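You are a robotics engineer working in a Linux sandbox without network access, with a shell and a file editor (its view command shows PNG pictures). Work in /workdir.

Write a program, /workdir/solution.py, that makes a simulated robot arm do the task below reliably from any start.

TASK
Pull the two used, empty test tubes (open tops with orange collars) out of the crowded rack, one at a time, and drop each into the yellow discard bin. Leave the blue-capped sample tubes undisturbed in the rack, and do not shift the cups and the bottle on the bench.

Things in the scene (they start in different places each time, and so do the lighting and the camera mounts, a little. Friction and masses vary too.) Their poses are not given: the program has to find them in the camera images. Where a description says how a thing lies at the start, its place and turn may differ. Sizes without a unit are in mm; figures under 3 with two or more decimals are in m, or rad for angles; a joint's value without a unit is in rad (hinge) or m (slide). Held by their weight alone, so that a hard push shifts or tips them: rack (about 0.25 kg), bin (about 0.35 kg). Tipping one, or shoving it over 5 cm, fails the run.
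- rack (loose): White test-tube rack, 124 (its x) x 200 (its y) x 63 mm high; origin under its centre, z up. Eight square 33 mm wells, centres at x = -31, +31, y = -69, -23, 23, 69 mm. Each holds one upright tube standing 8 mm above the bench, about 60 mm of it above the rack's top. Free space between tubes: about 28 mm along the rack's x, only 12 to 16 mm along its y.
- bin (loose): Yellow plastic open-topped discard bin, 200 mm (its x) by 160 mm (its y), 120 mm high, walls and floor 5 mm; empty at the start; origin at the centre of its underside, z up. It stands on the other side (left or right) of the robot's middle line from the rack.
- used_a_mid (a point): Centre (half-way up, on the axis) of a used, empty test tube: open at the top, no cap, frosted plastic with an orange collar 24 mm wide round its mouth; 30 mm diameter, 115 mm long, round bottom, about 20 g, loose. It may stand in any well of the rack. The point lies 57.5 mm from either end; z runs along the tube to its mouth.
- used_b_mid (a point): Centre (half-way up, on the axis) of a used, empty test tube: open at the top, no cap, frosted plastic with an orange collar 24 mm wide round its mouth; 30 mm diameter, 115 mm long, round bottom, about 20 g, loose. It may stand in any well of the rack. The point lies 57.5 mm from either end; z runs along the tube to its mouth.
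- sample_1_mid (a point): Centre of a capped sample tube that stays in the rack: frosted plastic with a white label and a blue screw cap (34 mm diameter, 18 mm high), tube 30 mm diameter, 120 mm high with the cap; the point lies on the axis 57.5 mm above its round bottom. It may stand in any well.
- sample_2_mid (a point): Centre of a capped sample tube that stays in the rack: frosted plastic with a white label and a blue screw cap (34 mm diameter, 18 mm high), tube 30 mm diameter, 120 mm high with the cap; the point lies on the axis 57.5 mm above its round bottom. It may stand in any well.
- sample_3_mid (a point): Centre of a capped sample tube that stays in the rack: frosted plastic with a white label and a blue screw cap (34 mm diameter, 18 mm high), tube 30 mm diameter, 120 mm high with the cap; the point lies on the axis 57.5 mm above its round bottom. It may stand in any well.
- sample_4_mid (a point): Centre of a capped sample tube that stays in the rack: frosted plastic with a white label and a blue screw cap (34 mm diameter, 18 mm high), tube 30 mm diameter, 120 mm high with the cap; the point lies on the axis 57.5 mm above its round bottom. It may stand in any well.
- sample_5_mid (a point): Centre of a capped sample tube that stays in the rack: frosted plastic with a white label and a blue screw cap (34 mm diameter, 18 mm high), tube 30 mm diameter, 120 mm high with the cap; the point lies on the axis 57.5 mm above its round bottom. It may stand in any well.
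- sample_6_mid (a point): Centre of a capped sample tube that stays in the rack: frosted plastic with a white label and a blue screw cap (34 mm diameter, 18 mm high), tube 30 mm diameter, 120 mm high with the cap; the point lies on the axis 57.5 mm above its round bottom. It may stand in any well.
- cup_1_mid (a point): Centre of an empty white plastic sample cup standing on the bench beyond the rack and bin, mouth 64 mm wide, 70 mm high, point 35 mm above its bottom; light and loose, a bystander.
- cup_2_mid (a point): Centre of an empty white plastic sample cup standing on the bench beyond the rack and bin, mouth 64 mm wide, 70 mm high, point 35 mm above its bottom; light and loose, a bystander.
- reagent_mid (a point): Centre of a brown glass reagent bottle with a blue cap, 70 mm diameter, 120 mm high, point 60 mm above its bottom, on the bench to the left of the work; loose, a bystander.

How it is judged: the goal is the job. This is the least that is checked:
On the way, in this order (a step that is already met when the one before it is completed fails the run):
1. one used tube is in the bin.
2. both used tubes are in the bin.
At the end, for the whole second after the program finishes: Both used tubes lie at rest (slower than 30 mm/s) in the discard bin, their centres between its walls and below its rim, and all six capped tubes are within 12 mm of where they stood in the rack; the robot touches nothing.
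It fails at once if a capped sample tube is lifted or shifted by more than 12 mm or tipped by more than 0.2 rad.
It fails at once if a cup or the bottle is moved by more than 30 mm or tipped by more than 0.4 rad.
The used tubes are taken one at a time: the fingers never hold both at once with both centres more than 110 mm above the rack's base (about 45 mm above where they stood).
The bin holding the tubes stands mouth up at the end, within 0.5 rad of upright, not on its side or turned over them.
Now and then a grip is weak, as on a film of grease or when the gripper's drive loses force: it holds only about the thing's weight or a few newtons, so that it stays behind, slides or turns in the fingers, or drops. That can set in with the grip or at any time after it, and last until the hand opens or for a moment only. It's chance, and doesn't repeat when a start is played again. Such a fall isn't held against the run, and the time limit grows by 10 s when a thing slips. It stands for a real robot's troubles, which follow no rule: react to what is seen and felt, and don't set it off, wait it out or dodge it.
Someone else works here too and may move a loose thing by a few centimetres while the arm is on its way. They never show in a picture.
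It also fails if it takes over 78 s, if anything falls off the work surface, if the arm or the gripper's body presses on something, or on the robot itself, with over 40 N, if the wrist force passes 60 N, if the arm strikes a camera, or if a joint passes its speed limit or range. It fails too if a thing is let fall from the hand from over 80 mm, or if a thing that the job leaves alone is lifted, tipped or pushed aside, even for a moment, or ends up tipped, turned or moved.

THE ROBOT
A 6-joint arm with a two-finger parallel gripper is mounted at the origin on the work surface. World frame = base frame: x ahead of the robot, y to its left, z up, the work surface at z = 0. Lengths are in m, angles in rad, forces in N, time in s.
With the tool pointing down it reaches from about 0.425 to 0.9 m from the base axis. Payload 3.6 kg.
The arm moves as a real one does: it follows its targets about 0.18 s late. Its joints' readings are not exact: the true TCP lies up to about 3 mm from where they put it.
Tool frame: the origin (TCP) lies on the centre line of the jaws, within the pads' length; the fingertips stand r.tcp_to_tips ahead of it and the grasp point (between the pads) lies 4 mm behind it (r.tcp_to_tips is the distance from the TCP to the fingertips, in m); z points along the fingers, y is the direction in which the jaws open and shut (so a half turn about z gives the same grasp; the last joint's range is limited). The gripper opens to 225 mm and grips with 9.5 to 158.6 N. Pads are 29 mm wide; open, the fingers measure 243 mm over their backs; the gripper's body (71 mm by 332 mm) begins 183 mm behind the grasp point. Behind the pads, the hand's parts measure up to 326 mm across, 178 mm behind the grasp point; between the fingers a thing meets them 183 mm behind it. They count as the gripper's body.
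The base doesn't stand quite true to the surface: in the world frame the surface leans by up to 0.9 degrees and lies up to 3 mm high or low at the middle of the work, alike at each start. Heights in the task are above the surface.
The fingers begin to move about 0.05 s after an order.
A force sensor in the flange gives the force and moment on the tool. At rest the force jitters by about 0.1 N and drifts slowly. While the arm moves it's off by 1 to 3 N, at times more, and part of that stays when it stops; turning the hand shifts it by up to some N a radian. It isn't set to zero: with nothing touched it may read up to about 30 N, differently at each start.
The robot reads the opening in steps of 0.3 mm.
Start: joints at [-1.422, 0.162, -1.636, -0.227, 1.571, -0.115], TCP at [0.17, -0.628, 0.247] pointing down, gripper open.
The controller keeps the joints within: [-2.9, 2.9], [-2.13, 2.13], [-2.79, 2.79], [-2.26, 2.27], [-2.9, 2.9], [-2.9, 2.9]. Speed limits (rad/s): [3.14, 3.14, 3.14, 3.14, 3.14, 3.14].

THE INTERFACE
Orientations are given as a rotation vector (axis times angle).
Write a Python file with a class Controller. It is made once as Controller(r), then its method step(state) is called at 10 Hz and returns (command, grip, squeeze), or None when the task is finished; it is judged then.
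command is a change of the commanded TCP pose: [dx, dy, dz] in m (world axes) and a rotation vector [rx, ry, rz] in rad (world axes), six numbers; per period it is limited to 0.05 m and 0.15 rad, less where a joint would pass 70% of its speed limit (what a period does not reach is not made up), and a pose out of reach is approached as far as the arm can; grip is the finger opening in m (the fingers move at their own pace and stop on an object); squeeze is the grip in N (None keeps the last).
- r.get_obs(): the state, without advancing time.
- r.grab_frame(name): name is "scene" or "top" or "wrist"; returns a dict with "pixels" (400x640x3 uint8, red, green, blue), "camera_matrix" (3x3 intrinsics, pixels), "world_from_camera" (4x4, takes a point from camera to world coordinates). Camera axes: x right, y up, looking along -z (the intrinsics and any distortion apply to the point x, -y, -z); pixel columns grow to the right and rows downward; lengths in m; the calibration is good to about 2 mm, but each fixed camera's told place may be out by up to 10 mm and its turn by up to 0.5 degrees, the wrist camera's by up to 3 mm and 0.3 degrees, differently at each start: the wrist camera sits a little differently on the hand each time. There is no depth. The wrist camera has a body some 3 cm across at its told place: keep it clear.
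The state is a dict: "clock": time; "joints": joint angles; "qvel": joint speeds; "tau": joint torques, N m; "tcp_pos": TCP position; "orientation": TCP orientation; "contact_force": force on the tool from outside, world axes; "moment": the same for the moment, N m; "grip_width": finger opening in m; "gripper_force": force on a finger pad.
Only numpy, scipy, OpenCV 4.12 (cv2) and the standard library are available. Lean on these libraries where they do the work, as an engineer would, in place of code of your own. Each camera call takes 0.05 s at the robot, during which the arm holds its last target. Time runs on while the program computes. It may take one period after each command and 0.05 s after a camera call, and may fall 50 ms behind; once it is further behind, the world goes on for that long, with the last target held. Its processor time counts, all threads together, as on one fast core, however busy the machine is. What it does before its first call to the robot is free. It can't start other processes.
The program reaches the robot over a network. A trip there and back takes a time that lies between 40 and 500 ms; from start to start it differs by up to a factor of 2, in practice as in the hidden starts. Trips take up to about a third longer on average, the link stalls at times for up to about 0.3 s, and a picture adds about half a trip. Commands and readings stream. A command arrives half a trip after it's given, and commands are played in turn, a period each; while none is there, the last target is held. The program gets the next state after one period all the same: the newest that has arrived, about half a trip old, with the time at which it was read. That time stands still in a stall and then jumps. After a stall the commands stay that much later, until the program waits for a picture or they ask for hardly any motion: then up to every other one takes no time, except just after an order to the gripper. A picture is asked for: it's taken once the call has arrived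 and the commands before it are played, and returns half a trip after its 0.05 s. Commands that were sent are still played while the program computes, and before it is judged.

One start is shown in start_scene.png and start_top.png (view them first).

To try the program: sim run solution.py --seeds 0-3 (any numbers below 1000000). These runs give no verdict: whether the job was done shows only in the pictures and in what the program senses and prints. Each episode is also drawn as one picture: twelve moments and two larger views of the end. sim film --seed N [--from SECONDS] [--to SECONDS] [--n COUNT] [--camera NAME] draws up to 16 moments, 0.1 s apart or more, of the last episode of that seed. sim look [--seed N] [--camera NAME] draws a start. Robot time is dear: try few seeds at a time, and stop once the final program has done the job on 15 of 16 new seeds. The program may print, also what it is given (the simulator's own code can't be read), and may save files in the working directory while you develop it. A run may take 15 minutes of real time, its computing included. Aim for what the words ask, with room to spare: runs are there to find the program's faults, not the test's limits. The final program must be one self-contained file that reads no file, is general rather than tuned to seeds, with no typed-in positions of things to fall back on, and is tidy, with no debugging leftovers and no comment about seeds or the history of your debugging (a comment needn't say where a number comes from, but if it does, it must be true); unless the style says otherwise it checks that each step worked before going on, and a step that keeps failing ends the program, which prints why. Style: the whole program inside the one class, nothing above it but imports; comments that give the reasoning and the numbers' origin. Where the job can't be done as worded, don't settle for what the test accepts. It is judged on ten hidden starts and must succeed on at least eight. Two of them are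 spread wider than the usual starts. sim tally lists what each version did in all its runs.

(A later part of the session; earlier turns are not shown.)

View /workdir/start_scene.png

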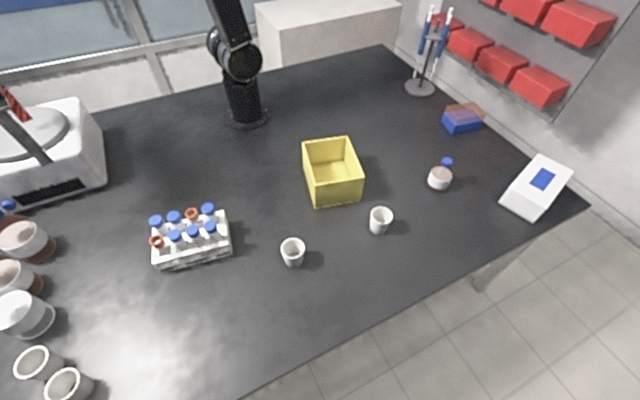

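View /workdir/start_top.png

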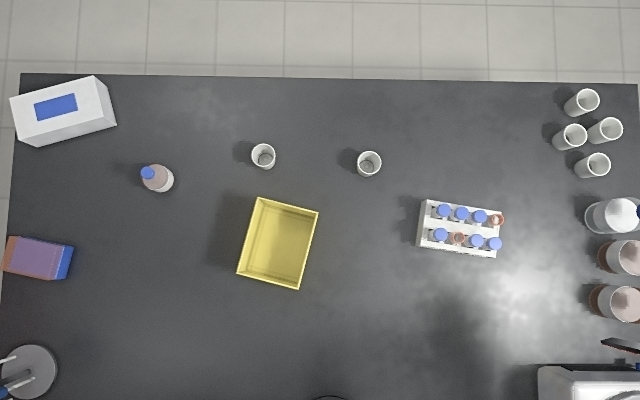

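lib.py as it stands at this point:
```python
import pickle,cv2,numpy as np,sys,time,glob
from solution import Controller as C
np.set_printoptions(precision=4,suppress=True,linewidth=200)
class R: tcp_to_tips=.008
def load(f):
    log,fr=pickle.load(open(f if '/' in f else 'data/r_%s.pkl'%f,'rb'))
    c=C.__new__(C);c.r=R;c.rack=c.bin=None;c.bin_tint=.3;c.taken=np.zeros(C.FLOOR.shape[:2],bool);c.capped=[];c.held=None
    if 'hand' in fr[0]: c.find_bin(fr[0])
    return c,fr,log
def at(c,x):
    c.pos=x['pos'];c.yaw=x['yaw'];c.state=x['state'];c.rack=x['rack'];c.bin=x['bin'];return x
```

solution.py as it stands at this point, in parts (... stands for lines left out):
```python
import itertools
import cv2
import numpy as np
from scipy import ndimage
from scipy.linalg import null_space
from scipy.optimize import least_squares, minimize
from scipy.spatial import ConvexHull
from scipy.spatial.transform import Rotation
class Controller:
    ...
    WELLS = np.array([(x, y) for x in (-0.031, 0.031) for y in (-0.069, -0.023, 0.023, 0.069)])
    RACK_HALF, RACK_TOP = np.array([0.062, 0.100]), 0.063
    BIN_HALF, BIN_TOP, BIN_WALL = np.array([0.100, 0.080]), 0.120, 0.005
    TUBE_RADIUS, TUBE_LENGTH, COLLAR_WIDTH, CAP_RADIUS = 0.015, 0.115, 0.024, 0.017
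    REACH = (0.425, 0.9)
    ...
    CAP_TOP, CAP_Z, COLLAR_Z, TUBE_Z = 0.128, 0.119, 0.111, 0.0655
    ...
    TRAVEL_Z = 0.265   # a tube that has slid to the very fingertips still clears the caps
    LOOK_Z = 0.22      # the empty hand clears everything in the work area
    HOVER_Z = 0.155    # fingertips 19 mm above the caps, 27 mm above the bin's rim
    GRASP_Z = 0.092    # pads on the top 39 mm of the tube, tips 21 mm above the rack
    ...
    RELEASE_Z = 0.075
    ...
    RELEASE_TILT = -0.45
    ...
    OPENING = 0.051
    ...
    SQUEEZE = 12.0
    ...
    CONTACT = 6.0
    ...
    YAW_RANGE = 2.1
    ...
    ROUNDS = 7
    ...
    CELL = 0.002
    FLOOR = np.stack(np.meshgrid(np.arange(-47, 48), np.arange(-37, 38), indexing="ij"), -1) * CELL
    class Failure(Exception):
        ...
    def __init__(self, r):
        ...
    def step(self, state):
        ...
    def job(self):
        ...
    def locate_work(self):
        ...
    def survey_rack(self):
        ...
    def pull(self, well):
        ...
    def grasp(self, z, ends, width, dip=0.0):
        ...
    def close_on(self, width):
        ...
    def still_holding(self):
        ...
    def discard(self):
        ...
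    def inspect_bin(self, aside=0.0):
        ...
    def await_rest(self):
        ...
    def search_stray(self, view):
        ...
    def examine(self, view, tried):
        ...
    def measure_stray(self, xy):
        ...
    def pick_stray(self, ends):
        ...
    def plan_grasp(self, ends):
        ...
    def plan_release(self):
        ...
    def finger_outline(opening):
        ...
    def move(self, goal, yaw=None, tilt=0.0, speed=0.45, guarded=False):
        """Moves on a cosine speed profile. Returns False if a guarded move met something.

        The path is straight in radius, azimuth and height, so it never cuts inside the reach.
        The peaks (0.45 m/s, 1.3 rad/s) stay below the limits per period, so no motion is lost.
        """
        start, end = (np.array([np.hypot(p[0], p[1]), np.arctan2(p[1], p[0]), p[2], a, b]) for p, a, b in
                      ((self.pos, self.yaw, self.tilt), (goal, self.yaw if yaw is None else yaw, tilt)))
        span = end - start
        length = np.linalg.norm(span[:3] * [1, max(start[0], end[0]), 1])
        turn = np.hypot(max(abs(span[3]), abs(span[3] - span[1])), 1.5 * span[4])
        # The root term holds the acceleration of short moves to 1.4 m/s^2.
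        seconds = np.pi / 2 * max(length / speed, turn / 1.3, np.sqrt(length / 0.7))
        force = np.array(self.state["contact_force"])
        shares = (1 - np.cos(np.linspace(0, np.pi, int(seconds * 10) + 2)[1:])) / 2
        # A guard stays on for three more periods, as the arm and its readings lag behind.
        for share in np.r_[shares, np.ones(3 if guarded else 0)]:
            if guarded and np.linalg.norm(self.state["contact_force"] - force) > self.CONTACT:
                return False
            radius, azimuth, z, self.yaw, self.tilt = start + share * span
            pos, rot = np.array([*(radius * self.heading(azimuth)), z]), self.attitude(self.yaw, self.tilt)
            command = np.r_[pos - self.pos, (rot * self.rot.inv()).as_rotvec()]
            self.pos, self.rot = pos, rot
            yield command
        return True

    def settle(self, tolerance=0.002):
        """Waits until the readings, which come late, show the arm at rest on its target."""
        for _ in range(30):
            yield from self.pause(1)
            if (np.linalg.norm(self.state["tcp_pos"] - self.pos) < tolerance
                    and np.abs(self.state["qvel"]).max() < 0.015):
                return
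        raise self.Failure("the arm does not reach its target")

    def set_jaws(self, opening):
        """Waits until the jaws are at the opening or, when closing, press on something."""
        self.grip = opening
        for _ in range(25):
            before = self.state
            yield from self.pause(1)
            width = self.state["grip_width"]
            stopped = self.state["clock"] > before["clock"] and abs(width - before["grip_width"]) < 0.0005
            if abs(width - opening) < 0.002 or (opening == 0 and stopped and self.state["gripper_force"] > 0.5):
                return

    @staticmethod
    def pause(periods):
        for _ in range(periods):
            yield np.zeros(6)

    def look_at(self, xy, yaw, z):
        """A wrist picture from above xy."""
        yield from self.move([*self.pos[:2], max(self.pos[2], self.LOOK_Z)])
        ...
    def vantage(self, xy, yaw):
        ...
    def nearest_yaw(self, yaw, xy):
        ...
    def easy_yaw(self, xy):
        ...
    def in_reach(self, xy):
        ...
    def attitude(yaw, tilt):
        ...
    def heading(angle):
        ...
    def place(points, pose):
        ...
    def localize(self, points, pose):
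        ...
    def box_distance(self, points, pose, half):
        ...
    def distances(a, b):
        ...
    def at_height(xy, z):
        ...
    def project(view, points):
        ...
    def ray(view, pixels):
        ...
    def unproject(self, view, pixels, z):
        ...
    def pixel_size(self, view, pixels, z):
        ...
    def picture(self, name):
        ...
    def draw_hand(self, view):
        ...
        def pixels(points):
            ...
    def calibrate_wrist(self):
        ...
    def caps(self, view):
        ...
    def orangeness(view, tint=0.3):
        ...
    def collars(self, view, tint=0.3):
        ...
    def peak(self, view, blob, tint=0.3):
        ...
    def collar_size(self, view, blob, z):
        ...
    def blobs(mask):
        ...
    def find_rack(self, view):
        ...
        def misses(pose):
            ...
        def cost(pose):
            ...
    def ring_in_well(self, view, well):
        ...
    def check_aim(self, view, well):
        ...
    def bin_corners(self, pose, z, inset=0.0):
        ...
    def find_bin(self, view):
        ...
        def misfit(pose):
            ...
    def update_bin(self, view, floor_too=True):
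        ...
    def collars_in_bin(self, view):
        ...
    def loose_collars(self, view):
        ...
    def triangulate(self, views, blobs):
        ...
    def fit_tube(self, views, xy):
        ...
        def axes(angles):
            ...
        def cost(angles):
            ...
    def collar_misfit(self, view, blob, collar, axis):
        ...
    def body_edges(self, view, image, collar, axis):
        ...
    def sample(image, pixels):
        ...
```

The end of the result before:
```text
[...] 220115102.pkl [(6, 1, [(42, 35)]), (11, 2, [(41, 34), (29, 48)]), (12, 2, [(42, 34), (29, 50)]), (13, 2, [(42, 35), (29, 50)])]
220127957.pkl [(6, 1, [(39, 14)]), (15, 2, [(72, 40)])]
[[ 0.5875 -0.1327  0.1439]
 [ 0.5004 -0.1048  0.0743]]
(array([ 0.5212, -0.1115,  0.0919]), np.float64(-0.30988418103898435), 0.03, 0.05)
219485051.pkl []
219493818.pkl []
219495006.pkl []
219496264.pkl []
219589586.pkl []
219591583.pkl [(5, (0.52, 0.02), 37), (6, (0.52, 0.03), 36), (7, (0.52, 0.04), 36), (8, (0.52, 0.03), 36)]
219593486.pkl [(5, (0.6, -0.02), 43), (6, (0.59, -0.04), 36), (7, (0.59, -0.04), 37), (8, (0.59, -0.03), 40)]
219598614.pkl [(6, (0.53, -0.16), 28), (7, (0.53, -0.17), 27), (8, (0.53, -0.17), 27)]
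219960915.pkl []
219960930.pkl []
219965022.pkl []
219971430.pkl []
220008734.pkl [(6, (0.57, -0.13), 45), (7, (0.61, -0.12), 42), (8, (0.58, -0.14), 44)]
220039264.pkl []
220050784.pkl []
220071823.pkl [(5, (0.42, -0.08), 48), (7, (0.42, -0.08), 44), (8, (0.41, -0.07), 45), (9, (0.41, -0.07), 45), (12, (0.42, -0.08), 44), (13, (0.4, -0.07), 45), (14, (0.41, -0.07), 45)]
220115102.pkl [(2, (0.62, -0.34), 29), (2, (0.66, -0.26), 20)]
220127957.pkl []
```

```bash
cd /workdir; mkdir -p data/old; mv data/r_* data/old/; (cat solution.py devtail.py; echo 'SALT=3;RANGE=(0.018,0.045)'; cat droptail.py) > devdrop.py; sim run devdrop.py --seeds 12,13,15,16
cat > an12.py <<'E'
from lib import *
for f in sorted(glob.glob('data/r_*.pkl')):
    c,fr,log=load(f)
    for i in range(1,len(log)):
        if abs(log[i-1][1][2]-.092)<1e-9 and log[i][1][2]>.092+1e-9 and log[i][2]==0:
            p0=log[i-1][1];seg=[l[0] for l in log[i-10:i+10]];rad=p0[:2]/np.hypot(*p0[:2])
            print(f[-8:],[(round((s['tcp_pos'][2]-p0[2])*1e3),float(round((s['tcp_pos']-p0)[:2]@rad*1e3,1))) for s in seg[::2]+seg[-1:]])
    print([c.find_rack(at(c,x))[:2]*1e3 for x in fr[1:] if abs(x['pos'][2]-.265)<1e-6 and np.hypot(*(x['eye'][:2]-x['rack'][:2]))<.05])
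E
python3 an12.py
```

```text
seed 12: ran (51.33 s)
  peaks (forces smoothed over 0.04 s; joint_speed as a share of its limit): {'wrist_N': 4.48, 'joint_speed': 0.29}
  printed:
    forced drop 0.026828251468350137 9.875
    The tube slipped out of the fingers.
    Done: both used tubes are at rest in the bin.
    saved data/r_220351786.pkl shift [-1.1386 -1.122  -0.    ] |q|max [1.42 0.38 2.21 0.77 1.57 1.94]
seed 13: ran (50.19 s)
  peaks (forces smoothed over 0.04 s; joint_speed as a share of its limit): {'wrist_N': 5.05, 'joint_speed': 0.34}; upsets: ['bin was moved 32 mm at 11.2 s']
  printed:
    forced drop 0.032530437489742464 10.0
    The tube slipped out of the fingers.
    Done: both used tubes are at rest in the bin.
    saved data/r_220347958.pkl shift [-3.5025 -1.6328 -0.    ] |q|max [1.42 0.37 2.08 0.74 1.57 2.09]
seed 15: ran (62.21 s)
  peaks (forces smoothed over 0.04 s; joint_speed as a share of its limit): {'wrist_N': 6.15, 'joint_speed': 0.69}
  printed:
    forced drop 0.032530437489742464 11.7417
    The tube slipped out of the fingers.
    fit [0.5706 0.0197] [ 0.5667  0.0243  0.0213  0.6093 -0.0825  0.0213]
    grasp (array([ 0.588 , -0.0291,  0.0223]), np.float64(-1.1914807019400058), 0.03, 0.05)
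    Stopped: the arm does not reach its target
    saved data/r_220361304.pkl shift [ 1.7344 -2.2683 -0.    ] |q|max [1.42 0.38 2.56 1.8  1.57 1.86]
seed 16: ran (63.91 s)
  peaks (forces smoothed over 0.04 s; joint_speed as a share of its limit): {'wrist_N': 5.84, 'joint_speed': 0.41}; upsets: ['bin was moved 20 mm at 10.9 s']
  printed:
    forced drop 0.04381204615998233 9.725
    The tube slipped out of the fingers.
    fit [ 0.6458 -0.1493] [ 0.6515 -0.1606  0.0229  0.6367 -0.0466  0.0229]
    grasp (array([ 0.6441, -0.1036,  0.0239]), np.float64(-1.4415100570894406), 0.03, 0.05)
    Done: both used tubes are at rest in the bin.
    saved data/r_220358289.pkl shift [-0.9975 -3.5817 -0.    ] |q|max [1.42 0.45 2.51 0.87 1.57 2.08]
seed 12 drawn, picture: /workdir/pics/film_30_12.png
seed 13 drawn, picture: /workdir/pics/film_30_13.png
seed 15 drawn, picture: /workdir/pics/film_30_15.png
seed 16 drawn, picture: /workdir/pics/film_30_16.png
4 run
7958.pkl [(-5, -3.1), (-1, -0.9), (0, -0.1), (0, 0.0), (0, 0.1), (0, 0.1), (0, 0.1), (4, -0.2), (28, 0.2), (64, 0.8), (87, 1.1)]
7958.pkl [(-6, -2.3), (-3, -2.0), (-1, -0.5), (0, -0.0), (0, 0.1), (0, 0.2), (1, 0.2), (7, -0.2), (33, 0.3), (77, 0.9), (93, 1.1)]
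7958.pkl [(-7, -3.4), (-2, -1.5), (0, -0.3), (0, -0.0), (0, 0.1), (0, 0.1), (0, 0.1), (7, -0.2), (33, 0.3), (75, 0.9), (95, 1.1)]
[array([ 575.9487, -250.8491]), array([ 575.958 , -250.9893]), array([ 575.9564, -251.0674])]
1786.pkl [(-7, -3.1), (-3, -1.8), (0, -0.5), (0, -0.1), (0, 0.0), (0, 0.0), (1, -0.0), (10, -0.2), (39, 0.4), (83, 1.0), (108, 1.2)]
1786.pkl [(-6, -3.1), (-3, -1.9), (0, -0.4), (0, -0.1), (0, 0.0), (0, -0.0), (1, -0.1), (11, -0.1), (42, 0.5), (83, 1.0), (109, 1.2)]
1786.pkl [(-7, -3.2), (-3, -1.6), (0, -0.4), (0, -0.0), (0, 0.1), (0, 0.1), (0, 0.0), (6, -0.2), (31, 0.2), (73, 0.8), (95, 1.0)]
[array([ 590.643 , -162.4886]), array([ 590.3045, -162.2848]), array([ 590.4056, -162.3357])]
8289.pkl [(-7, -3.2), (-2, -1.3), (0, -0.4), (0, -0.0), (0, 0.1), (0, 0.1), (1, 0.1), (6, -0.2), (16, -0.1), (66, 1.4), (82, 0.3)]
8289.pkl [(-6, -1.1), (-6, -3.1), (-1, -0.6), (0, -0.0), (0, 0.1), (0, 0.1), (1, 0.1), (7, -0.2), (33, 0.3), (73, 0.9), (93, 1.1)]
[array([ 606.3125, -313.8327]), array([ 606.4721, -314.031 ]), array([ 606.5078, -314.0726])]
1304.pkl [(-5, 0.1), (-2, -2.0), (0, -0.6), (0, -0.2), (0, -0.0), (1, -0.0), (1, -0.0), (8, -0.2), (35, 0.4), (78, 1.2), (96, 0.9)]
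1304.pkl [(-6, -3.9), (-2, -1.6), (0, -0.6), (0, -0.2), (0, -0.1), (1, -0.1), (1, -0.2), (11, -0.3), (42, 0.3), (85, 1.0), (112, 1.1)]
[array([444.4746, 167.9979]), array([444.4478, 168.1628]), array([444.4861, 168.2257])]
```

```bash
cd /workdir; python3 -c "
from lib import *
c,fr,log=load('220361304')
for s,p,g in log[-110::3]:
    print(round(s['clock'],2),p,s['tcp_pos']-p,s['joints'].round(2),np.abs(s['qvel']).max().round(2),round(s['grip_width'],3))
print(fr[-1]['bin'],[(round(x['state']['clock'],1),round(x['yaw'],2)) for x in fr])
"
```

View /workdir/pics/film_30_15.png

```text
49.52 [ 0.518  -0.2886  0.265 ] [0.0208 0.0831 0.0011] [-0.49 -0.02 -1.77 -0.18  1.57  0.93] 0.54 0.03
49.83 [ 0.5132 -0.3013  0.265 ] [0.0055 0.0231 0.0011] [-0.62  0.01 -1.74 -0.18  1.57  0.81] 0.26 0.03
50.13 [ 0.5132 -0.3013  0.265 ] [-0.      0.0015  0.0007] [-0.65  0.02 -1.73 -0.19  1.57  0.77] 0.02 0.03
50.59 [ 0.5087 -0.3152  0.265 ] [0.0046 0.0136 0.0005] [-0.66  0.03 -1.73 -0.19  1.57  0.76] 0.09 0.03
50.9 [ 0.4998 -0.3395  0.265 ] [0.0097 0.0264 0.0005] [-0.68  0.03 -1.73 -0.19  1.57  0.61] 0.92 0.03
51.2 [ 0.4972 -0.3461  0.2617] [0.0041 0.0099 0.0038] [-0.71  0.04 -1.71 -0.19  1.57  0.31] 0.87 0.03
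51.5 [ 0.4972 -0.3461  0.2196] [ 0.0041 -0.0021  0.0445] [-0.73  0.05 -1.73 -0.22  1.57  0.18] 0.51 0.03
51.78 [ 0.4972 -0.3461  0.1679] [ 0.0048 -0.006   0.0611] [-0.72  0.   -1.99 -0.57  1.55  0.18] 1.84 0.03
52.09 [ 0.4972 -0.3461  0.155 ] [ 0.0062 -0.0069  0.0254] [-0.69  0.06 -2.35 -1.2   1.5   0.19] 1.9 0.03
52.39 [ 0.4972 -0.3461  0.155 ] [ 0.0036 -0.0047  0.0069] [-0.68  0.15 -2.48 -1.5   1.48  0.2 ] 0.25 0.03
52.69 [ 0.4972 -0.3461  0.155 ] [ 0.0012 -0.0018  0.0033] [-0.67  0.16 -2.5  -1.52  1.47  0.21] 0.02 0.03
53.0 [ 0.4972 -0.3461  0.155 ] [ 0.0006 -0.0006  0.0021] [-0.67  0.16 -2.5  -1.52  1.47  0.21] 0.0 0.03
53.29 [ 0.4972 -0.3461  0.155 ] [ 0.0004 -0.0005  0.0019] [-0.67  0.16 -2.5  -1.52  1.47  0.21] 0.0 0.03
53.77 [ 0.4972 -0.3461  0.1496] [ 0.0003 -0.0005  0.007 ] [-0.67  0.16 -2.5  -1.52  1.47  0.21] 0.02 0.03
54.06 [ 0.4972 -0.3461  0.1356] [ 0.0004 -0.0005  0.0165] [-0.67  0.18 -2.51 -1.55  1.47  0.21] 0.15 0.03
54.35 [ 0.4972 -0.3461  0.1183] [ 0.0004 -0.0005  0.021 ] [-0.67  0.22 -2.52 -1.61  1.47  0.21] 0.26 0.03
54.66 [ 0.4972 -0.3461  0.1042] [ 0.0004 -0.0005  0.0186] [-0.67  0.29 -2.54 -1.69  1.47  0.21] 0.27 0.03
54.96 [ 0.4972 -0.3461  0.0989] [ 0.0004 -0.0005  0.0094] [-0.67  0.34 -2.55 -1.76  1.47  0.21] 0.19 0.03
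55.27 [ 0.4972 -0.3461  0.0989] [ 0.0004 -0.0005  0.0026] [-0.67  0.37 -2.56 -1.79  1.47  0.21] 0.04 0.03
55.34 [ 0.4972 -0.3461  0.0989] [ 0.0004 -0.0005  0.0022] [-0.67  0.37 -2.56 -1.8   1.47  0.21] 0.02 0.03
55.86 [ 0.4972 -0.3461  0.0989] [ 0.0004 -0.0005  0.0019] [-0.67  0.37 -2.56 -1.8   1.47  0.21] 0.0 0.03
56.16 [ 0.4972 -0.3461  0.1025] [ 0.0004 -0.0005 -0.0018] [-0.67  0.37 -2.56 -1.8   1.47  0.21] 0.0 0.051
56.46 [ 0.4972 -0.3461  0.1489] [-0.001   0.0006 -0.0496] [-0.67  0.37 -2.56 -1.79  1.47  0.21] 0.36 0.051
56.77 [ 0.4972 -0.3461  0.2058] [-0.0007  0.0012 -0.0863] [-0.68  0.19 -2.42 -1.36  1.49  0.21] 2.04 0.051
57.05 [ 0.4954 -0.3412  0.22  ] [ 0.004  -0.0059 -0.0539] [-0.71  0.08 -2.12 -0.77  1.53  0.19] 1.92 0.051
57.37 [ 0.4724 -0.2884  0.22  ] [ 0.0252 -0.0564 -0.0147] [-0.72  0.07 -1.89 -0.42  1.56  0.18] 0.31 0.051
57.66 [ 0.454 -0.254  0.22 ] [ 0.0311 -0.0611 -0.0062] [-0.7   0.   -1.93 -0.39  1.56  0.2 ] 0.4 0.051
57.97 [ 0.454 -0.254  0.22 ] [ 0.0075 -0.0128 -0.0059] [-0.66 -0.11 -2.03 -0.38  1.56  0.24] 0.21 0.051
58.27 [ 0.454 -0.254  0.22 ] [ 0.0019 -0.0025 -0.0069] [-0.65 -0.13 -2.05 -0.37  1.56  0.25] 0.01 0.051
58.56 [ 0.454 -0.254  0.22 ] [ 0.0016 -0.0017 -0.007 ] [-0.65 -0.13 -2.05 -0.37  1.56  0.25] 0.0 0.051
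58.85 [ 0.454 -0.254  0.22 ] [ 0.0016 -0.0016 -0.007 ] [-0.65 -0.13 -2.05 -0.37  1.56  0.25] 0.0 0.051
59.17 [ 0.454 -0.254  0.22 ] [ 0.0016 -0.0015 -0.007 ] [-0.65 -0.13 -2.05 -0.37  1.56  0.25] 0.0 0.051
59.45 [ 0.454 -0.254  0.22 ] [ 0.0016 -0.0015 -0.007 ] [-0.65 -0.13 -2.05 -0.37  1.56  0.25] 0.0 0.051
59.76 [ 0.454 -0.254  0.22 ] [ 0.0016 -0.0015 -0.0071] [-0.65 -0.13 -2.05 -0.37  1.56  0.25] 0.0 0.051
60.07 [ 0.454 -0.254  0.22 ] [ 0.0015 -0.0015 -0.0071] [-0.65 -0.13 -2.05 -0.37  1.56  0.25] 0.0 0.051
60.36 [ 0.454 -0.254  0.22 ] [ 0.0015 -0.0015 -0.0071] [-0.65 -0.13 -2.05 -0.37  1.56  0.25] 0.0 0.051
60.66 [ 0.454 -0.254  0.22 ] [ 0.0016 -0.0015 -0.007 ] [-0.65 -0.13 -2.05 -0.37  1.56  0.25] 0.0 0.051
[ 0.5162 -0.3334 -0.0743] [(0.0, np.float64(-1.31)), (0.0, np.float64(-1.31)), (5.2, np.float64(-1.44)), (6.9, np.float64(-1.43)), (13.7, np.float64(-1.43)), (15.0, np.float64(-1.43)), (17.7, np.float64(-1.43)), (21.3, np.float64(0.14)), (22.9, np.float64(0.14)), (26.5, np.float64(-1.19)), (32.2, np.float64(-1.19)), (34.0, np.float64(-0.93)), (39.1, np.float64(-0.93)), (41.9, np.float64(-1.43)), (43.3, np.float64(-1.42)), (50.2, np.float64(-1.42)), (53.4, np.float64(-0.9))]
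```

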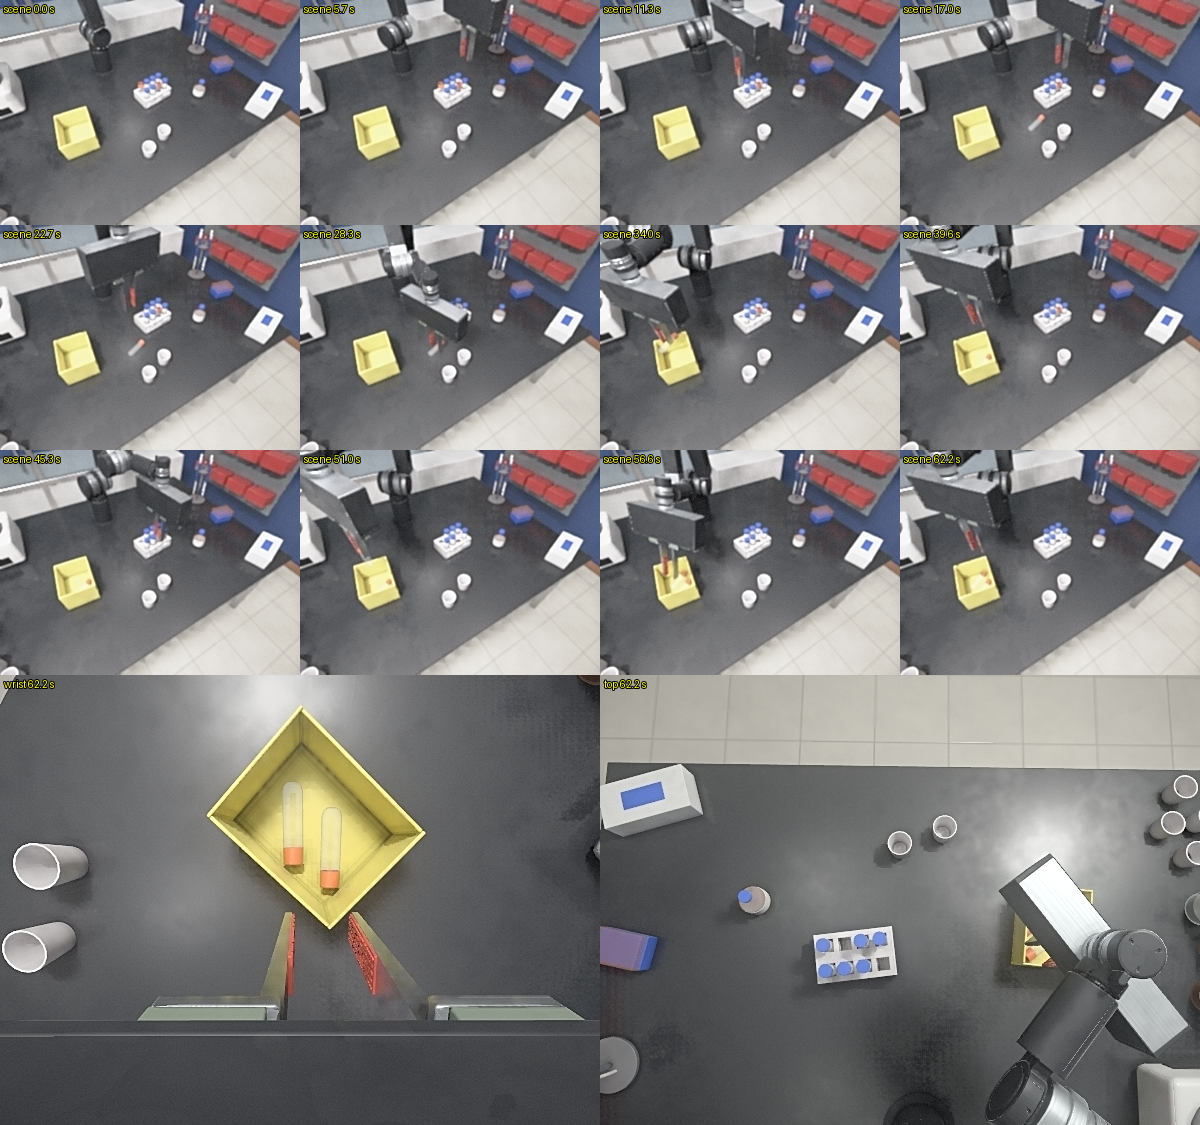

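```bash
cd /workdir; python3 - <<'E'
s=open('solution.py').read()
def rep(a,b):
    global s
    assert s.count(a)==1,a
    s=s.replace(a,b)
def between(a,b,new):
    global s
    i=s.index(a);j=s.index(b,i) if b else len(s)
    s=s[:i]+new+s[j:]
rep('''        turn = np.hypot(max(abs(span[3]), abs(span[3] - span[1])), 1.5 * span[4])
''','''        # Tilting towards the base turns the fourth joint up to three times as far as the tool.
        turn = np.hypot(max(abs(span[3]), abs(span[3] - span[1])), 2.7 * span[4])
''')
rep("stay below the limits per period, so no motion is lost.","stay below the limits per period.")
between('    def settle','    def set_jaws','''    def settle(self, tolerance=0.002):
        """Waits until the readings, which come late, show the arm at rest on its target."""
        resting = 0
        for _ in range(60):
            before = self.state["clock"]
            yield from self.pause(1)
            shift = self.pos - self.state["tcp_pos"]
            turn = (self.rot * Rotation.from_rotvec(self.state["orientation"]).inv()).as_rotvec()
            if np.abs(self.state["qvel"]).max() > 0.015:
                resting = 0
            elif np.linalg.norm(shift) < tolerance and np.linalg.norm(turn) < 0.01:
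                return
            elif self.state["clock"] > before:
                resting += 1
            # A second at rest is more than the link's delay: the controller has cut some motion
            # at a joint's speed limit, and does not make that up by itself.
            if resting == 10 and np.linalg.norm(shift) < 0.03:
                resting = 0
                for _ in range(5):
                    yield np.r_[shift, turn] / 5
        raise self.Failure("the arm does not reach its target")

''')
open('solution.py','w').write(s)
E
cat solution.py; awk 'length>120' solution.py
```

```text
import itertools

import cv2
import numpy as np
from scipy import ndimage
from scipy.linalg import null_space
from scipy.optimize import least_squares, minimize
from scipy.spatial import ConvexHull
from scipy.spatial.transform import Rotation


class Controller:
    """Moves the two used tubes from the rack to the discard bin.

    The top camera says roughly where rack and bin are; everything the hand does is aimed
    with the wrist camera just beforehand, since things may be moved meanwhile. The job is
    a generator that yields one motion command per period, so it reads as a plain sequence.
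    Lengths are in m; the pose of rack or bin is (x, y, turn).
    """

    # Sizes from the task description.
    WELLS = np.array([(x, y) for x in (-0.031, 0.031) for y in (-0.069, -0.023, 0.023, 0.069)])
    RACK_HALF, RACK_TOP = np.array([0.062, 0.100]), 0.063
    BIN_HALF, BIN_TOP, BIN_WALL = np.array([0.100, 0.080]), 0.120, 0.005
    TUBE_RADIUS, TUBE_LENGTH, COLLAR_WIDTH, CAP_RADIUS = 0.015, 0.115, 0.024, 0.017
    REACH = (0.425, 0.9)
    # Heights in the rack, where tubes stand 8 mm up: top and middle of a cap (18 mm high on
    # a 120 mm tube), middle of a collar, middle of a used tube.
    CAP_TOP, CAP_Z, COLLAR_Z, TUBE_Z = 0.128, 0.119, 0.111, 0.0655

    # TCP heights. The fingertips are 8 mm lower, and the bench may be some 8 mm off level.
    TRAVEL_Z = 0.265   # a tube that has slid to the very fingertips still clears the caps
    LOOK_Z = 0.22      # the empty hand clears everything in the work area
    HOVER_Z = 0.155    # fingertips 19 mm above the caps, 27 mm above the bin's rim
    GRASP_Z = 0.092    # pads on the top 39 mm of the tube, tips 21 mm above the rack
    # Height of the tube's centre at release: it falls 55 mm to lie on the floor (80 allowed).
    RELEASE_Z = 0.075
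    # Let go upright, a tube stays standing in the next one's way; at this lean it lies down.
    RELEASE_TILT = -0.45
    # The jaws work along the rack's x. At this opening a 9 mm finger runs down the middle of
    # the 30 mm gap between the tube and the next row's cap.
    OPENING = 0.051
    # Ample for a 0.2 N tube, and low enough that one pressed on something slides in the pads.
    SQUEEZE = 12.0
    # The force reading wanders by up to 3 N in motion; twice that means contact.
    CONTACT = 6.0
    # The last joint (2.9 rad either way) takes up the yaw less the TCP's azimuth, plus up to
    # 0.6 rad from the arm's sideways offset and the release tilt.
    YAW_RANGE = 2.1
    # Two rounds do the job; the rest are for slips and for things that were moved.
    ROUNDS = 7
    # The bin's floor as a 2 mm grid in its own frame.
    CELL = 0.002
    FLOOR = np.stack(np.meshgrid(np.arange(-47, 48), np.arange(-37, 38), indexing="ij"), -1) * CELL

    class Failure(Exception):
        """A step that cannot be completed."""

    def __init__(self, r):
        self.r = r
        self.state = r.get_obs()
        # The commanded pose, which every command is added to.
        self.pos = np.array(self.state["tcp_pos"], float)
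        self.rot = Rotation.from_rotvec(self.state["orientation"])
        self.yaw, self.tilt = self.rot.as_euler("ZYX")[:2]
        self.grip = self.state["grip_width"]
        self.camera_shift = np.zeros(3)
        self.rack = self.bin = None
        self.standing = []                                    # wells that hold a used tube
        self.emptied = []                                     # places of the wells pulled from
        self.bin_tint = 0.3                                   # how orange the bin's yellow is
        self.binned = 0                                       # tubes last seen in the bin
        self.taken = np.zeros(self.FLOOR.shape[:2], bool)     # the floor they cover
        self.held = None                                      # the held tube's ends, tool frame
        self.plan = self.job()

    def step(self, state):
        self.state = state
        try:
            return next(self.plan), self.grip, self.SQUEEZE
        except StopIteration:
            print("Done: both used tubes are at rest in the bin.")
        except self.Failure as why:
            print("Stopped:", why)
        return None

    # ------------------------------------------------------------------ the job

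    def job(self):
        self.locate_work()
        self.calibrate_wrist()
        self.grip = self.OPENING
        for _ in range(self.ROUNDS):
            view = yield from self.survey_rack()
            stray = None
            if len(self.standing) + self.binned < 2:
                stray = yield from self.search_stray(view)
            if stray is not None:
                yield from self.pick_stray(stray)
            elif self.standing:
                yield from self.pull(self.standing.pop(0))
            elif self.binned < 2:
                raise self.Failure("a used tube is neither in the rack nor in the bin nor in sight")
            if self.held is not None:
                yield from self.discard()
                yield from self.inspect_bin()
            if self.binned >= 2:
                yield from self.await_rest()
                return
        raise self.Failure(f"only {self.binned} tube(s) in the bin after {self.ROUNDS} tries")

    def locate_work(self):
        """Rough poses of rack and bin from the fixed cameras, while the arm is out of the way."""
        for name in ("top", "scene", "top"):
            view = self.picture(name)
            if self.bin is None:
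                self.bin = self.find_bin(view)
            if self.rack is None:
                self.rack = self.find_rack(view)
            if self.rack is not None and self.bin is not None:
                return
        raise self.Failure("the fixed cameras do not show both rack and bin")

    def survey_rack(self):
        """Measures the rack from above and notes which wells hold a used tube. Returns the view."""
        # Should the fingers be in the way, the next picture is taken from a little to one side.
        for shift in (0.0, 0.04, -0.04):
            yaw = self.nearest_yaw(self.rack[2] + np.pi / 2, self.rack)
            view = yield from self.look_at(self.rack[:2] + shift * self.heading(self.rack[2]), yaw, self.TRAVEL_Z)
            rack = self.find_rack(view)
            if rack is None:
                continue
            self.rack = rack
            tops = self.project(view, self.at_height(self.place(self.WELLS, rack), self.COLLAR_Z))
            if not self.sample(view["hand"], tops).any():
                break
        # If a dropped tube hides the caps the old pose stands; check_aim vets it before any pull.
        wells = [w for w in range(len(self.WELLS)) if self.ring_in_well(view, w) is not None]
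        self.standing = sorted(wells, key=lambda w: np.hypot(*(self.place(self.WELLS[w], self.rack) - self.bin[:2])))
        return view

    def pull(self, well):
        """Draws the tube out of a well. self.held stays None if that did not work."""
        xy = self.place(self.WELLS[well], self.rack)
        yaw = self.nearest_yaw(self.rack[2] + np.pi / 2, xy)
        yield from self.move([*xy, self.HOVER_Z], yaw)
        yield from self.settle()
        offset = self.check_aim(self.picture("wrist"), well)
        if offset is None:
            print("The tube is not where it was seen; looking again.")
            return
        ends = [[*(xy + offset), self.TUBE_Z + h * self.TUBE_LENGTH] for h in (0.5, -0.5)]
        yield from self.move([*(xy + offset), self.HOVER_Z])
        self.emptied.append(xy)
        # When the arm turns from going down to going up, the hand swerves 4 mm towards the base
        # for a moment, and a held tube would drag the rack along. So it goes 6 mm too deep and
        # turns with the jaws still open.
        yield from self.grasp(self.GRASP_Z, np.array(ends), 2 * self.TUBE_RADIUS, dip=0.006)

    def grasp(self, z, ends, width, dip=0.0):
        """Goes straight down to z, grips a tube that is `width` across the jaws, and lifts it."""
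        xy = self.pos[:2]
        if (yield from self.move([*xy, z - dip], speed=0.08, guarded=True)):
            yield from self.move([*xy, z])
            yield from self.pause(4 if dip else 0)
            yield from self.settle(tolerance=0.0012 if dip else 0.002)
            if (yield from self.close_on(width)):
                self.held = self.rot.inv().apply(ends - self.pos)
        else:
            print("The fingers met something on the way down.")
        yield from self.move([*xy, self.TRAVEL_Z], speed=0.25)
        if not self.still_holding():
            self.grip = self.OPENING

    def close_on(self, width):
        """Closes the jaws, twice if need be. They open again unless they press firmly on that width."""
        opening = self.grip
        for _ in range(2):
            yield from self.set_jaws(0.0)
            yield from self.pause(1)
            if abs(self.state["grip_width"] - width) < 0.006 and self.state["gripper_force"] > self.SQUEEZE / 2:
                return True
            print("The jaws have no firm hold on a tube.")
            yield from self.set_jaws(opening)
        return False

    def still_holding(self):
        """The jaws run shut as soon as the tube has left them."""
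        if self.held is not None and self.state["grip_width"] < 0.02:
            print("The tube slipped out of the fingers.")
            self.held, self.grip = None, self.OPENING
        return self.held is not None

    def discard(self):
        """Carries the held tube to a clear part of the bin and lets it go just above the floor."""
        # 30 mm short of the centre the tube is over the bin and yet hides little of the floor.
        yaw = self.easy_yaw(self.bin)
        yield from self.move([*self.in_reach(self.bin[:2] - 0.03 * self.heading(yaw)), self.TRAVEL_Z], yaw)
        yield from self.settle()
        self.update_bin(self.picture("wrist"))
        # The bin may be moved even now, so it is measured again with the fingers just above its rim.
        for _ in range(3):
            if not self.still_holding():
                return
            goal, yaw, tilt = self.plan_release()
            planned_for = self.bin
            yield from self.move([*goal[:2], self.TRAVEL_Z], yaw)
            yield from self.move([*goal[:2], self.HOVER_Z], yaw, tilt, speed=0.25)
            yield from self.settle()
            self.update_bin(self.picture("wrist"), floor_too=False)
            if np.abs((self.bin - planned_for) * [1, 1, 0.1]).max() < 0.008:
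                break
            print("The bin has been moved; aiming again.")
        else:
            raise self.Failure("the bin does not stay in one place")
        if self.still_holding():
            # A tube that has slid in the pads meets the floor early, and is let go there.
            yield from self.move(goal, yaw, tilt, speed=0.06, guarded=True)
            yield from self.settle(tolerance=0.004)
            self.held = None
            yield from self.set_jaws(max(self.OPENING, self.state["grip_width"] + 0.012))

    def inspect_bin(self, aside=0.0):
        """Counts the tubes in the bin and notes where they lie. Returns the view."""
        yaw = self.easy_yaw(self.bin)
        view = yield from self.look_at(self.bin[:2] + aside * self.heading(self.bin[2]), yaw, self.LOOK_Z)
        self.grip = self.OPENING
        self.update_bin(view)
        self.binned = min(sum(count for _, count in self.collars_in_bin(view)), 2 - len(self.standing))
        return view

    def await_rest(self):
        """Waits until the collars move under 2 mm in 0.6 s or more, far below the 30 mm/s asked."""
        before = []
        for _ in range(8):
            found = self.collars_in_bin(self.picture("wrist"))
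            now = [xy for xy, _ in found]
            if (sum(count for _, count in found) >= 2 and len(before) == len(now)
                    and self.distances(np.array(now), np.array(before)).min(1).max() < 0.002):
                return
            before = now
            yield from self.pause(6)
        raise self.Failure("the tubes in the bin do not come to rest")

    # ------------------------------------------------------------------ a dropped tube

    def search_stray(self, view):
        """Finds a tube that is in neither a well nor the bin. Returns its two ends, or None."""
        tried = []
        ends = yield from self.examine(view, tried)
        if ends is not None:
            return ends
        # Off centre this time: a tube standing in the bin is only a faint ring from straight above.
        view = yield from self.inspect_bin(aside=0.06)
        if len(self.standing) + self.binned >= 2:
            return None
        ends = yield from self.examine(view, tried)
        # Then beyond the bin, between it and the rack, and beyond the rack.
        onward = 0.15 * (self.bin - self.rack)[:2] / np.hypot(*(self.bin - self.rack)[:2])
        for xy in (self.bin[:2] + onward, (self.bin + self.rack)[:2] / 2, self.rack[:2] - onward):
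            if ends is None:
                view = yield from self.look_at(xy, self.easy_yaw(xy), self.TRAVEL_Z)
                ends = yield from self.examine(view, tried)
        return ends

    def examine(self, view, tried):
        """Measures each new collar-like spot in a view until one proves to be a tube."""
        for blob in self.loose_collars(view):
            xy = self.unproject(view, blob[1], 0.04)
            # Further off than 0.35 m it is more likely the bench's own orange and brown things.
            near = min(np.hypot(*(xy - self.rack[:2])), np.hypot(*(xy - self.bin[:2]))) < 0.35
            if near and all(np.hypot(*(xy - old)) > 0.03 for old in tried):
                tried.append(xy)
                ends = yield from self.measure_stray(xy)
                if ends is not None:
                    return ends
        return None

    def measure_stray(self, xy):
        """Takes a stereo pair, from above the tube and from the side that rack or bin leave open."""
        pose, half = min((self.rack, self.RACK_HALF), (self.bin, self.BIN_HALF),
                         key=lambda box: self.box_distance(xy, *box))
        local = self.localize(xy, pose)
        axis = np.argmax(abs(local) - half)
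        away = pose[2] + axis * np.pi / 2 + (np.pi if local[axis] < 0 else 0)
        # Near the limits of the reach the second picture may have to be taken from another side.
        for bearing in away + np.radians([0, 45, -45, 90, -90]):
            yaw = self.nearest_yaw(bearing + np.pi / 2, xy)
            spots = [xy + 0.14 * self.heading(bearing), xy]
            if np.hypot(*np.subtract(*(self.vantage(spot, yaw) for spot in spots))) > 0.11:
                break
        views = []
        for spot in spots:
            views.append((yield from self.look_at(spot, yaw, self.LOOK_Z)))
        return self.fit_tube(views, xy)

    def pick_stray(self, ends):
        """Picks up a tube wherever it has come to lie or stand."""
< truncated lines 299-598 >
...     depth = cv2.distanceTransform((blueness > level).astype(np.uint8), cv2.DIST_L2, 5)
            for outline, centre, area in self.blobs((depth > pare).astype(np.uint8)):
                radius = (np.sqrt(area / np.pi) + pare) * self.pixel_size(view, centre, self.CAP_Z)
                misfit = abs(radius / self.CAP_RADIUS - 1.05)
                if misfit < 0.22 and to_hand[outline[:, 1], outline[:, 0]].min() > pare:
                    rated.append((misfit, self.unproject(view, centre, self.CAP_Z)))
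        found = np.zeros((0, 2))
        for _, xy in sorted(rated, key=lambda pair: pair[0]):
            if (np.linalg.norm(found - xy, axis=1) > self.CAP_RADIUS).all():
                found = np.r_[found, [xy]]
        return found

    @staticmethod
    def orangeness(view, tint=0.3):
        """How much redder each pixel is than a yellow of this tint, less 7 levels for shading.

        The tint is (r - g) / (r - b): about 0.65 for a collar, 0.05 to 0.35 for the bin.
        """
        r, g, b = cv2.split(cv2.GaussianBlur(view["rgb"].astype(np.float32), (0, 0), 0.7))
        return np.maximum(r - g - tint * (r - b) - 7, 0) * (r > b) * (view["hand"] == 0)

    def collars(self, view, tint=0.3):
        """Orange blobs of about a collar's size."""
        orange = self.orangeness(view, tint)
        # Cutting at a third of the nearby peak drops the blur and the mirror images in the bin's walls.
        mask = (orange > ndimage.maximum_filter(orange, 25) / 3).astype(np.uint8)
        mask = cv2.morphologyEx(mask, cv2.MORPH_CLOSE, np.ones((3, 3), np.uint8))
        return [blob for blob in self.blobs(mask) if self.collar_size(view, blob, 0.06) < 5
                and min(cv2.minAreaRect(blob[0])[1]) * self.pixel_size(view, blob[1], 0.06) > 0.013]

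    def peak(self, view, blob, tint=0.3):
        inside = cv2.fillPoly(np.zeros_like(view["hand"]), [blob[0]], 1) > 0
        return self.orangeness(view, tint)[inside].max()

    def collar_size(self, view, blob, z):
        """A blob's area in collars (30 by 24 mm from the side, much the same from the end)."""
        return blob[2] * self.pixel_size(view, blob[1], z) ** 2 / (2 * self.TUBE_RADIUS * self.COLLAR_WIDTH)

    @staticmethod
    def blobs(mask):
        """(outline, centre, area) of each region's convex hull."""
        found = []
        for outline in cv2.findContours(mask, cv2.RETR_EXTERNAL, cv2.CHAIN_APPROX_NONE)[0]:
            m = cv2.moments(cv2.convexHull(outline))
            if m["m00"] > 12:
                found.append((outline[:, 0], np.array([m["m10"], m["m01"]]) / m["m00"], m["m00"]))
        return found

    def find_rack(self, view):
        """Fits the grid of wells to the blue caps; other blue things fall off the grid."""
        caps = self.caps(view)

        def misses(pose):
            return self.distances(caps, self.place(self.WELLS, pose))

        guesses = []
        for (p, q), (a, b) in itertools.product(itertools.combinations(caps, 2),
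                                                itertools.combinations(self.WELLS, 2)):
            if abs(np.hypot(*(q - p)) - np.hypot(*(b - a))) < 0.008:
                turn = np.arctan2(*(q - p)[::-1]) - np.arctan2(*(b - a)[::-1])
                guesses.append(np.r_[p - self.place(a, [0, 0, turn]), turn])
        if not guesses:
            return None
        # Six caps side by side fit the grid in two places; the collars, or failing them
        # the last known place, say at which end the other two wells are.
        collars = np.reshape([self.unproject(view, c, self.COLLAR_Z) for _, c, _ in self.collars(view)], (-1, 2))

        def cost(pose):
            stray = np.minimum(self.distances(collars, self.place(self.WELLS, pose)).min(1), 0.012).sum()
            moved = 0 if self.rack is None else np.linalg.norm((pose - self.rack)[:2])
            return np.minimum(misses(pose).min(1), 0.012).sum() + 0.5 * stray + 0.03 * moved

        pose = min(guesses, key=cost)
        fits = misses(pose).min(1) < 0.010
        if fits.sum() < 4:
            return None
        wells = self.WELLS[misses(pose).argmin(1)[fits]]
        return least_squares(lambda g: (self.place(wells, g) - caps[fits]).ravel(), pose).x

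    def ring_in_well(self, view, well):
        """Offset from the well's centre of an orange ring with an open middle, or None.

        The search covers 7 mm, which is about as far as a tube can lean in its well.
        """
        offsets = np.mgrid[-7:8, -7:8].reshape(2, -1).T * 0.001
        ring = self.heading(np.radians(np.arange(0, 360, 15))).T * (self.TUBE_RADIUS - 0.001)
        points = self.place(self.WELLS[well], self.rack) + offsets[:, None] + np.r_[ring, [[0, 0]]]
        values = self.sample(self.orangeness(view), self.project(view, self.at_height(points, self.COLLAR_Z)))
        best = np.sqrt(values[:, :-1]).sum(1).argmax()
        rim, middle = values[best, :-1], values[best, -1]
        return offsets[best] if np.mean(rim > 0) > 0.7 and middle < rim.mean() / 2 else None

    def check_aim(self, view, well):
        """From just above a well: the last correction along the jaws, or None if the rack has moved."""
        wells = self.place(self.WELLS, self.rack)
        errors = [self.ring_in_well(view, well)]
        if errors[0] is None:
            return None
        errors += [cap - wells[np.linalg.norm(wells - cap, axis=1).argmin()] for cap in self.caps(view)
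                   if self.box_distance(cap, self.rack, self.RACK_HALF) < 0.02]
        if np.median(np.linalg.norm(errors, axis=1)) > 0.006:
            return None
        # Across the jaws the pads have room to spare, and this slanted view is the less exact one.
        jaws = self.heading(self.yaw + np.pi / 2)
        return jaws * np.median(np.dot(errors, jaws))

    def bin_corners(self, pose, z, inset=0.0):
        return self.at_height(self.place((self.BIN_HALF - inset) * [(1, 1), (1, -1), (-1, -1), (-1, 1)], pose), z)

    def find_bin(self, view):
        """Fits the bin's box to the visible part of the largest yellow outline."""
        r, g, b = cv2.split(view["rgb"].astype(np.float32))
        yellow = cv2.inRange(cv2.cvtColor(view["rgb"], cv2.COLOR_RGB2HSV), (15, 60, 70), (40, 255, 255))
        # Green well above blue tells the plastic from its dim mirror image in the bench.
        yellow = ((yellow > 0) & (g - b > 45) & (view["hand"] == 0)).astype(np.uint8)
        yellow = cv2.morphologyEx(yellow, cv2.MORPH_OPEN, np.ones((3, 3), np.uint8))
        # Yellow things beyond the reach (the floor, say) are not the bin.
        blobs = [blob for blob in self.blobs(yellow)
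                 if np.hypot(*self.unproject(view, blob[1], self.BIN_TOP)) < self.REACH[1]]
        if not blobs:
            return None
        outline, centre, _ = max(blobs, key=lambda blob: blob[2])
        inside = cv2.fillPoly(np.zeros_like(yellow), [outline], 1) & yellow > 0
        self.bin_tint = np.median((r - g)[inside] / (r - b)[inside])
        hidden = cv2.dilate(view["hand"], np.ones((7, 7), np.uint8), borderValue=1)
        outline = outline[hidden[outline[:, 1], outline[:, 0]] == 0][::3]
        if len(outline) < 30:
            return None
        size = self.pixel_size(view, centre, self.BIN_TOP)

        def misfit(pose):
            """Distance of each outline point from the box's outline, which is convex."""
            box = self.project(view, np.r_[self.bin_corners(pose, 0.0), self.bin_corners(pose, self.BIN_TOP)])
            sides = ConvexHull(box).equations
            return (outline @ sides[:, :2].T + sides[:, 2]).max(1) * size + 0.002   # the mask ends 2 mm short

        xy = self.unproject(view, centre, 0.8 * self.BIN_TOP)
        starts = [[*xy, turn] for turn in np.arange(3) * np.pi / 3] if self.bin is None else [self.bin, [*xy, self.bin[2]]]
        fit = min((least_squares(misfit, start, loss="cauchy", f_scale=0.004, x_scale=[1, 1, 10], max_nfev=25)
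                   for start in starts), key=lambda f: f.cost)
        return fit.x if np.median(abs(fit.fun)) < 0.006 else None

    def update_bin(self, view, floor_too=True):
        """Renews the bin's pose and, where this view shows it, the map of its floor."""
        pose = self.find_bin(view)
        if pose is None:
            pose = self.find_bin(self.picture("wrist"))
        if pose is None:
            raise self.Failure("the wrist camera cannot make out the bin")
        self.bin = pose
        if floor_too:
            uv = self.project(view, self.at_height(self.place(self.FLOOR, pose), 0.02)).astype(np.float32)
            rgb, hand, orange = (cv2.remap(image, uv, None, cv2.INTER_NEAREST) for image in
                                 (view["rgb"], view["hand"], self.orangeness(view, self.bin_tint)))
            # Frosted plastic is paler than the floor: it has more blue to its green.
            pale = cv2.GaussianBlur(rgb[..., 2] / (rgb[..., 1] + 5.0), (0, 0), 1)
            pale = ndimage.binary_opening(pale > np.median(pale[hand == 0]) + 0.1, np.ones((5, 5)))
            self.taken = np.where(hand == 0, pale | (orange > 8), self.taken)

    def collars_in_bin(self, view):
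        """(place, count) of the orange blobs within the rim. One over 52 mm long is two collars."""
        found = []
        for blob in self.collars(view, self.bin_tint):
            inside = self.box_distance(self.unproject(view, blob[1], self.BIN_TOP), self.bin, self.BIN_HALF) < 0
            if inside and self.collar_size(view, blob, 0.02) > 0.4 and self.peak(view, blob, self.bin_tint) > 8:
                length = max(cv2.minAreaRect(blob[0])[1]) * self.pixel_size(view, blob[1], 0.02)
                found.append((self.unproject(view, blob[1], 0.02), 2 if length > 0.052 else 1))
        return found

    def loose_collars(self, view):
        """Collar-like blobs that are neither in a well nor in the bin, the most orange first."""
        wells = self.place(self.WELLS[self.standing], self.rack)
        rated = [(self.peak(view, blob), blob)
                 for blob in self.collars(view) if 0.4 < self.collar_size(view, blob, 0.06) < 2.2
                 and (np.linalg.norm(wells - self.unproject(view, blob[1], self.COLLAR_Z), axis=1) > 0.015).all()
                 and self.box_distance(self.unproject(view, blob[1], self.BIN_TOP), self.bin, self.BIN_HALF) > 0]
        # Collars peak at 25 or more; the brown bottle mostly stays under 15.
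        return [blob for peak, blob in sorted(rated, key=lambda pair: -pair[0]) if peak > 15]

    def triangulate(self, views, blobs):
        """The point nearest both lines of sight, and by how much they miss each other."""
        a, b = (self.ray(view, blob[1]) for view, blob in zip(views, blobs))
        s, t = np.linalg.lstsq(np.c_[a, -b], views[1]["eye"] - views[0]["eye"], rcond=None)[0]
        p, q = views[0]["eye"] + s * a, views[1]["eye"] + t * b
        return (p + q) / 2, np.linalg.norm(p - q)

    def fit_tube(self, views, xy):
        """The two ends (mouth first) of the tube whose collar is near xy, or None.

        Stereo places the collar; the axis is the one that best explains both the collar's
        shape and the edges of the frosted body, in both views.
        """
        pairs = [(*self.triangulate(views, blobs), blobs)
                 for blobs in itertools.product(*(self.loose_collars(view) for view in views))]
        pairs = [p for p in pairs if p[1] < 0.006 and -0.005 < p[0][2] < 0.19 and np.linalg.norm(p[0][:2] - xy) < 0.1]
        if not pairs:
            return None
        collar, _, blobs = min(pairs, key=lambda pair: pair[1])
        smooth = [cv2.GaussianBlur(view["rgb"].astype(np.float32), (0, 0), 0.6) for view in views]

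        def axes(angles):
            azimuth, elevation = np.reshape(angles, (-1, 2)).T
            return np.c_[(self.heading(azimuth) * np.cos(elevation)).T, np.sin(elevation)]

        def cost(angles):
            axis = axes(angles)
            # The round end cannot be in the bench.
            sunk = np.maximum(0.005 - (collar[2] - 0.088 * axis[:, 2]), 0)
            return 100 * sunk + sum(250 * self.collar_misfit(view, blob, collar, axis)
                                    - self.body_edges(view, image, collar, axis)
                                    for view, image, blob in zip(views, smooth, blobs))

        grid = np.radians(np.mgrid[0:360:5, -88:89:8].reshape(2, -1).T)
        start = grid[cost(grid).argmin()]
        best = minimize(lambda a: cost(a)[0], start, method="Nelder-Mead",
                        options={"initial_simplex": start + [[0, 0], [0.05, 0], [0, 0.08]], "maxfev": 40})
        if best.fun > 0.2:
            return None
        # Nearly level at the height of its own radius, it lies flat on the bench.
        flat = collar[2] < 0.027 and abs(best.x[1]) < 0.35
        axis = axes([best.x[0], 0.0 if flat else best.x[1]])[0]
        return collar + np.outer(self.COLLAR_WIDTH / 2 - np.array([0, self.TUBE_LENGTH]), axis)

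    def collar_misfit(self, view, blob, collar, axis):
        """For each trial axis, how far (m, rms) a collar's outline would differ from the blob's."""
        sight = (collar - view["eye"]) / np.linalg.norm(collar - view["eye"])
        seen = view["eye"] + self.ray(view, blob[0]) * ((collar - view["eye"]) @ view["R"][:, 2])
        across = self.heading(np.radians(np.arange(0, 180, 10))).T @ null_space(sight[None]).T
        cosine = np.clip(abs(axis @ across.T), 0, 1)
        widths = self.COLLAR_WIDTH * cosine + 2 * self.TUBE_RADIUS * np.sqrt(1 - cosine ** 2)
        return np.std(widths - np.ptp(seen @ across.T, axis=0), axis=1)

    def body_edges(self, view, image, collar, axis):
        """For each trial axis, the share of the body's outline that falls on a step in colour."""
        sight = (collar - view["eye"]) / np.linalg.norm(collar - view["eye"])
        side = np.cross(axis, sight)
        side /= np.linalg.norm(side, axis=1, keepdims=True) + 1e-9
        tail = np.cross(side, sight)
        # Ten points down each side, then seven round the bottom, whose centre is 88 mm from the collar's.
        back = np.r_[np.tile(np.linspace(0.018, 0.088, 10), 2), np.full(7, 0.088)]
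        bearing = np.radians(np.r_[np.zeros(10), np.full(10, 180), np.linspace(30, 150, 7)])
        normals = np.cos(bearing)[:, None] * side[:, None] + np.sin(bearing)[:, None] * tail[:, None]
        spine = collar - back[:, None] * axis[:, None]
        inner, outer = (self.project(view, spine + radius * normals) for radius in (0.0125, 0.0175))
        step = np.linalg.norm([self.sample(image[..., c], inner) - self.sample(image[..., c], outer)
                               for c in range(3)], axis=0)
        return np.tanh(step / 40).mean(1)

    @staticmethod
    def sample(image, pixels):
        return ndimage.map_coordinates(image, [pixels[..., 1], pixels[..., 0]], order=1)
        starts = [[*xy, turn] for turn in np.arange(3) * np.pi / 3] if self.bin is None else [self.bin, [*xy, self.bin[2]]]
```

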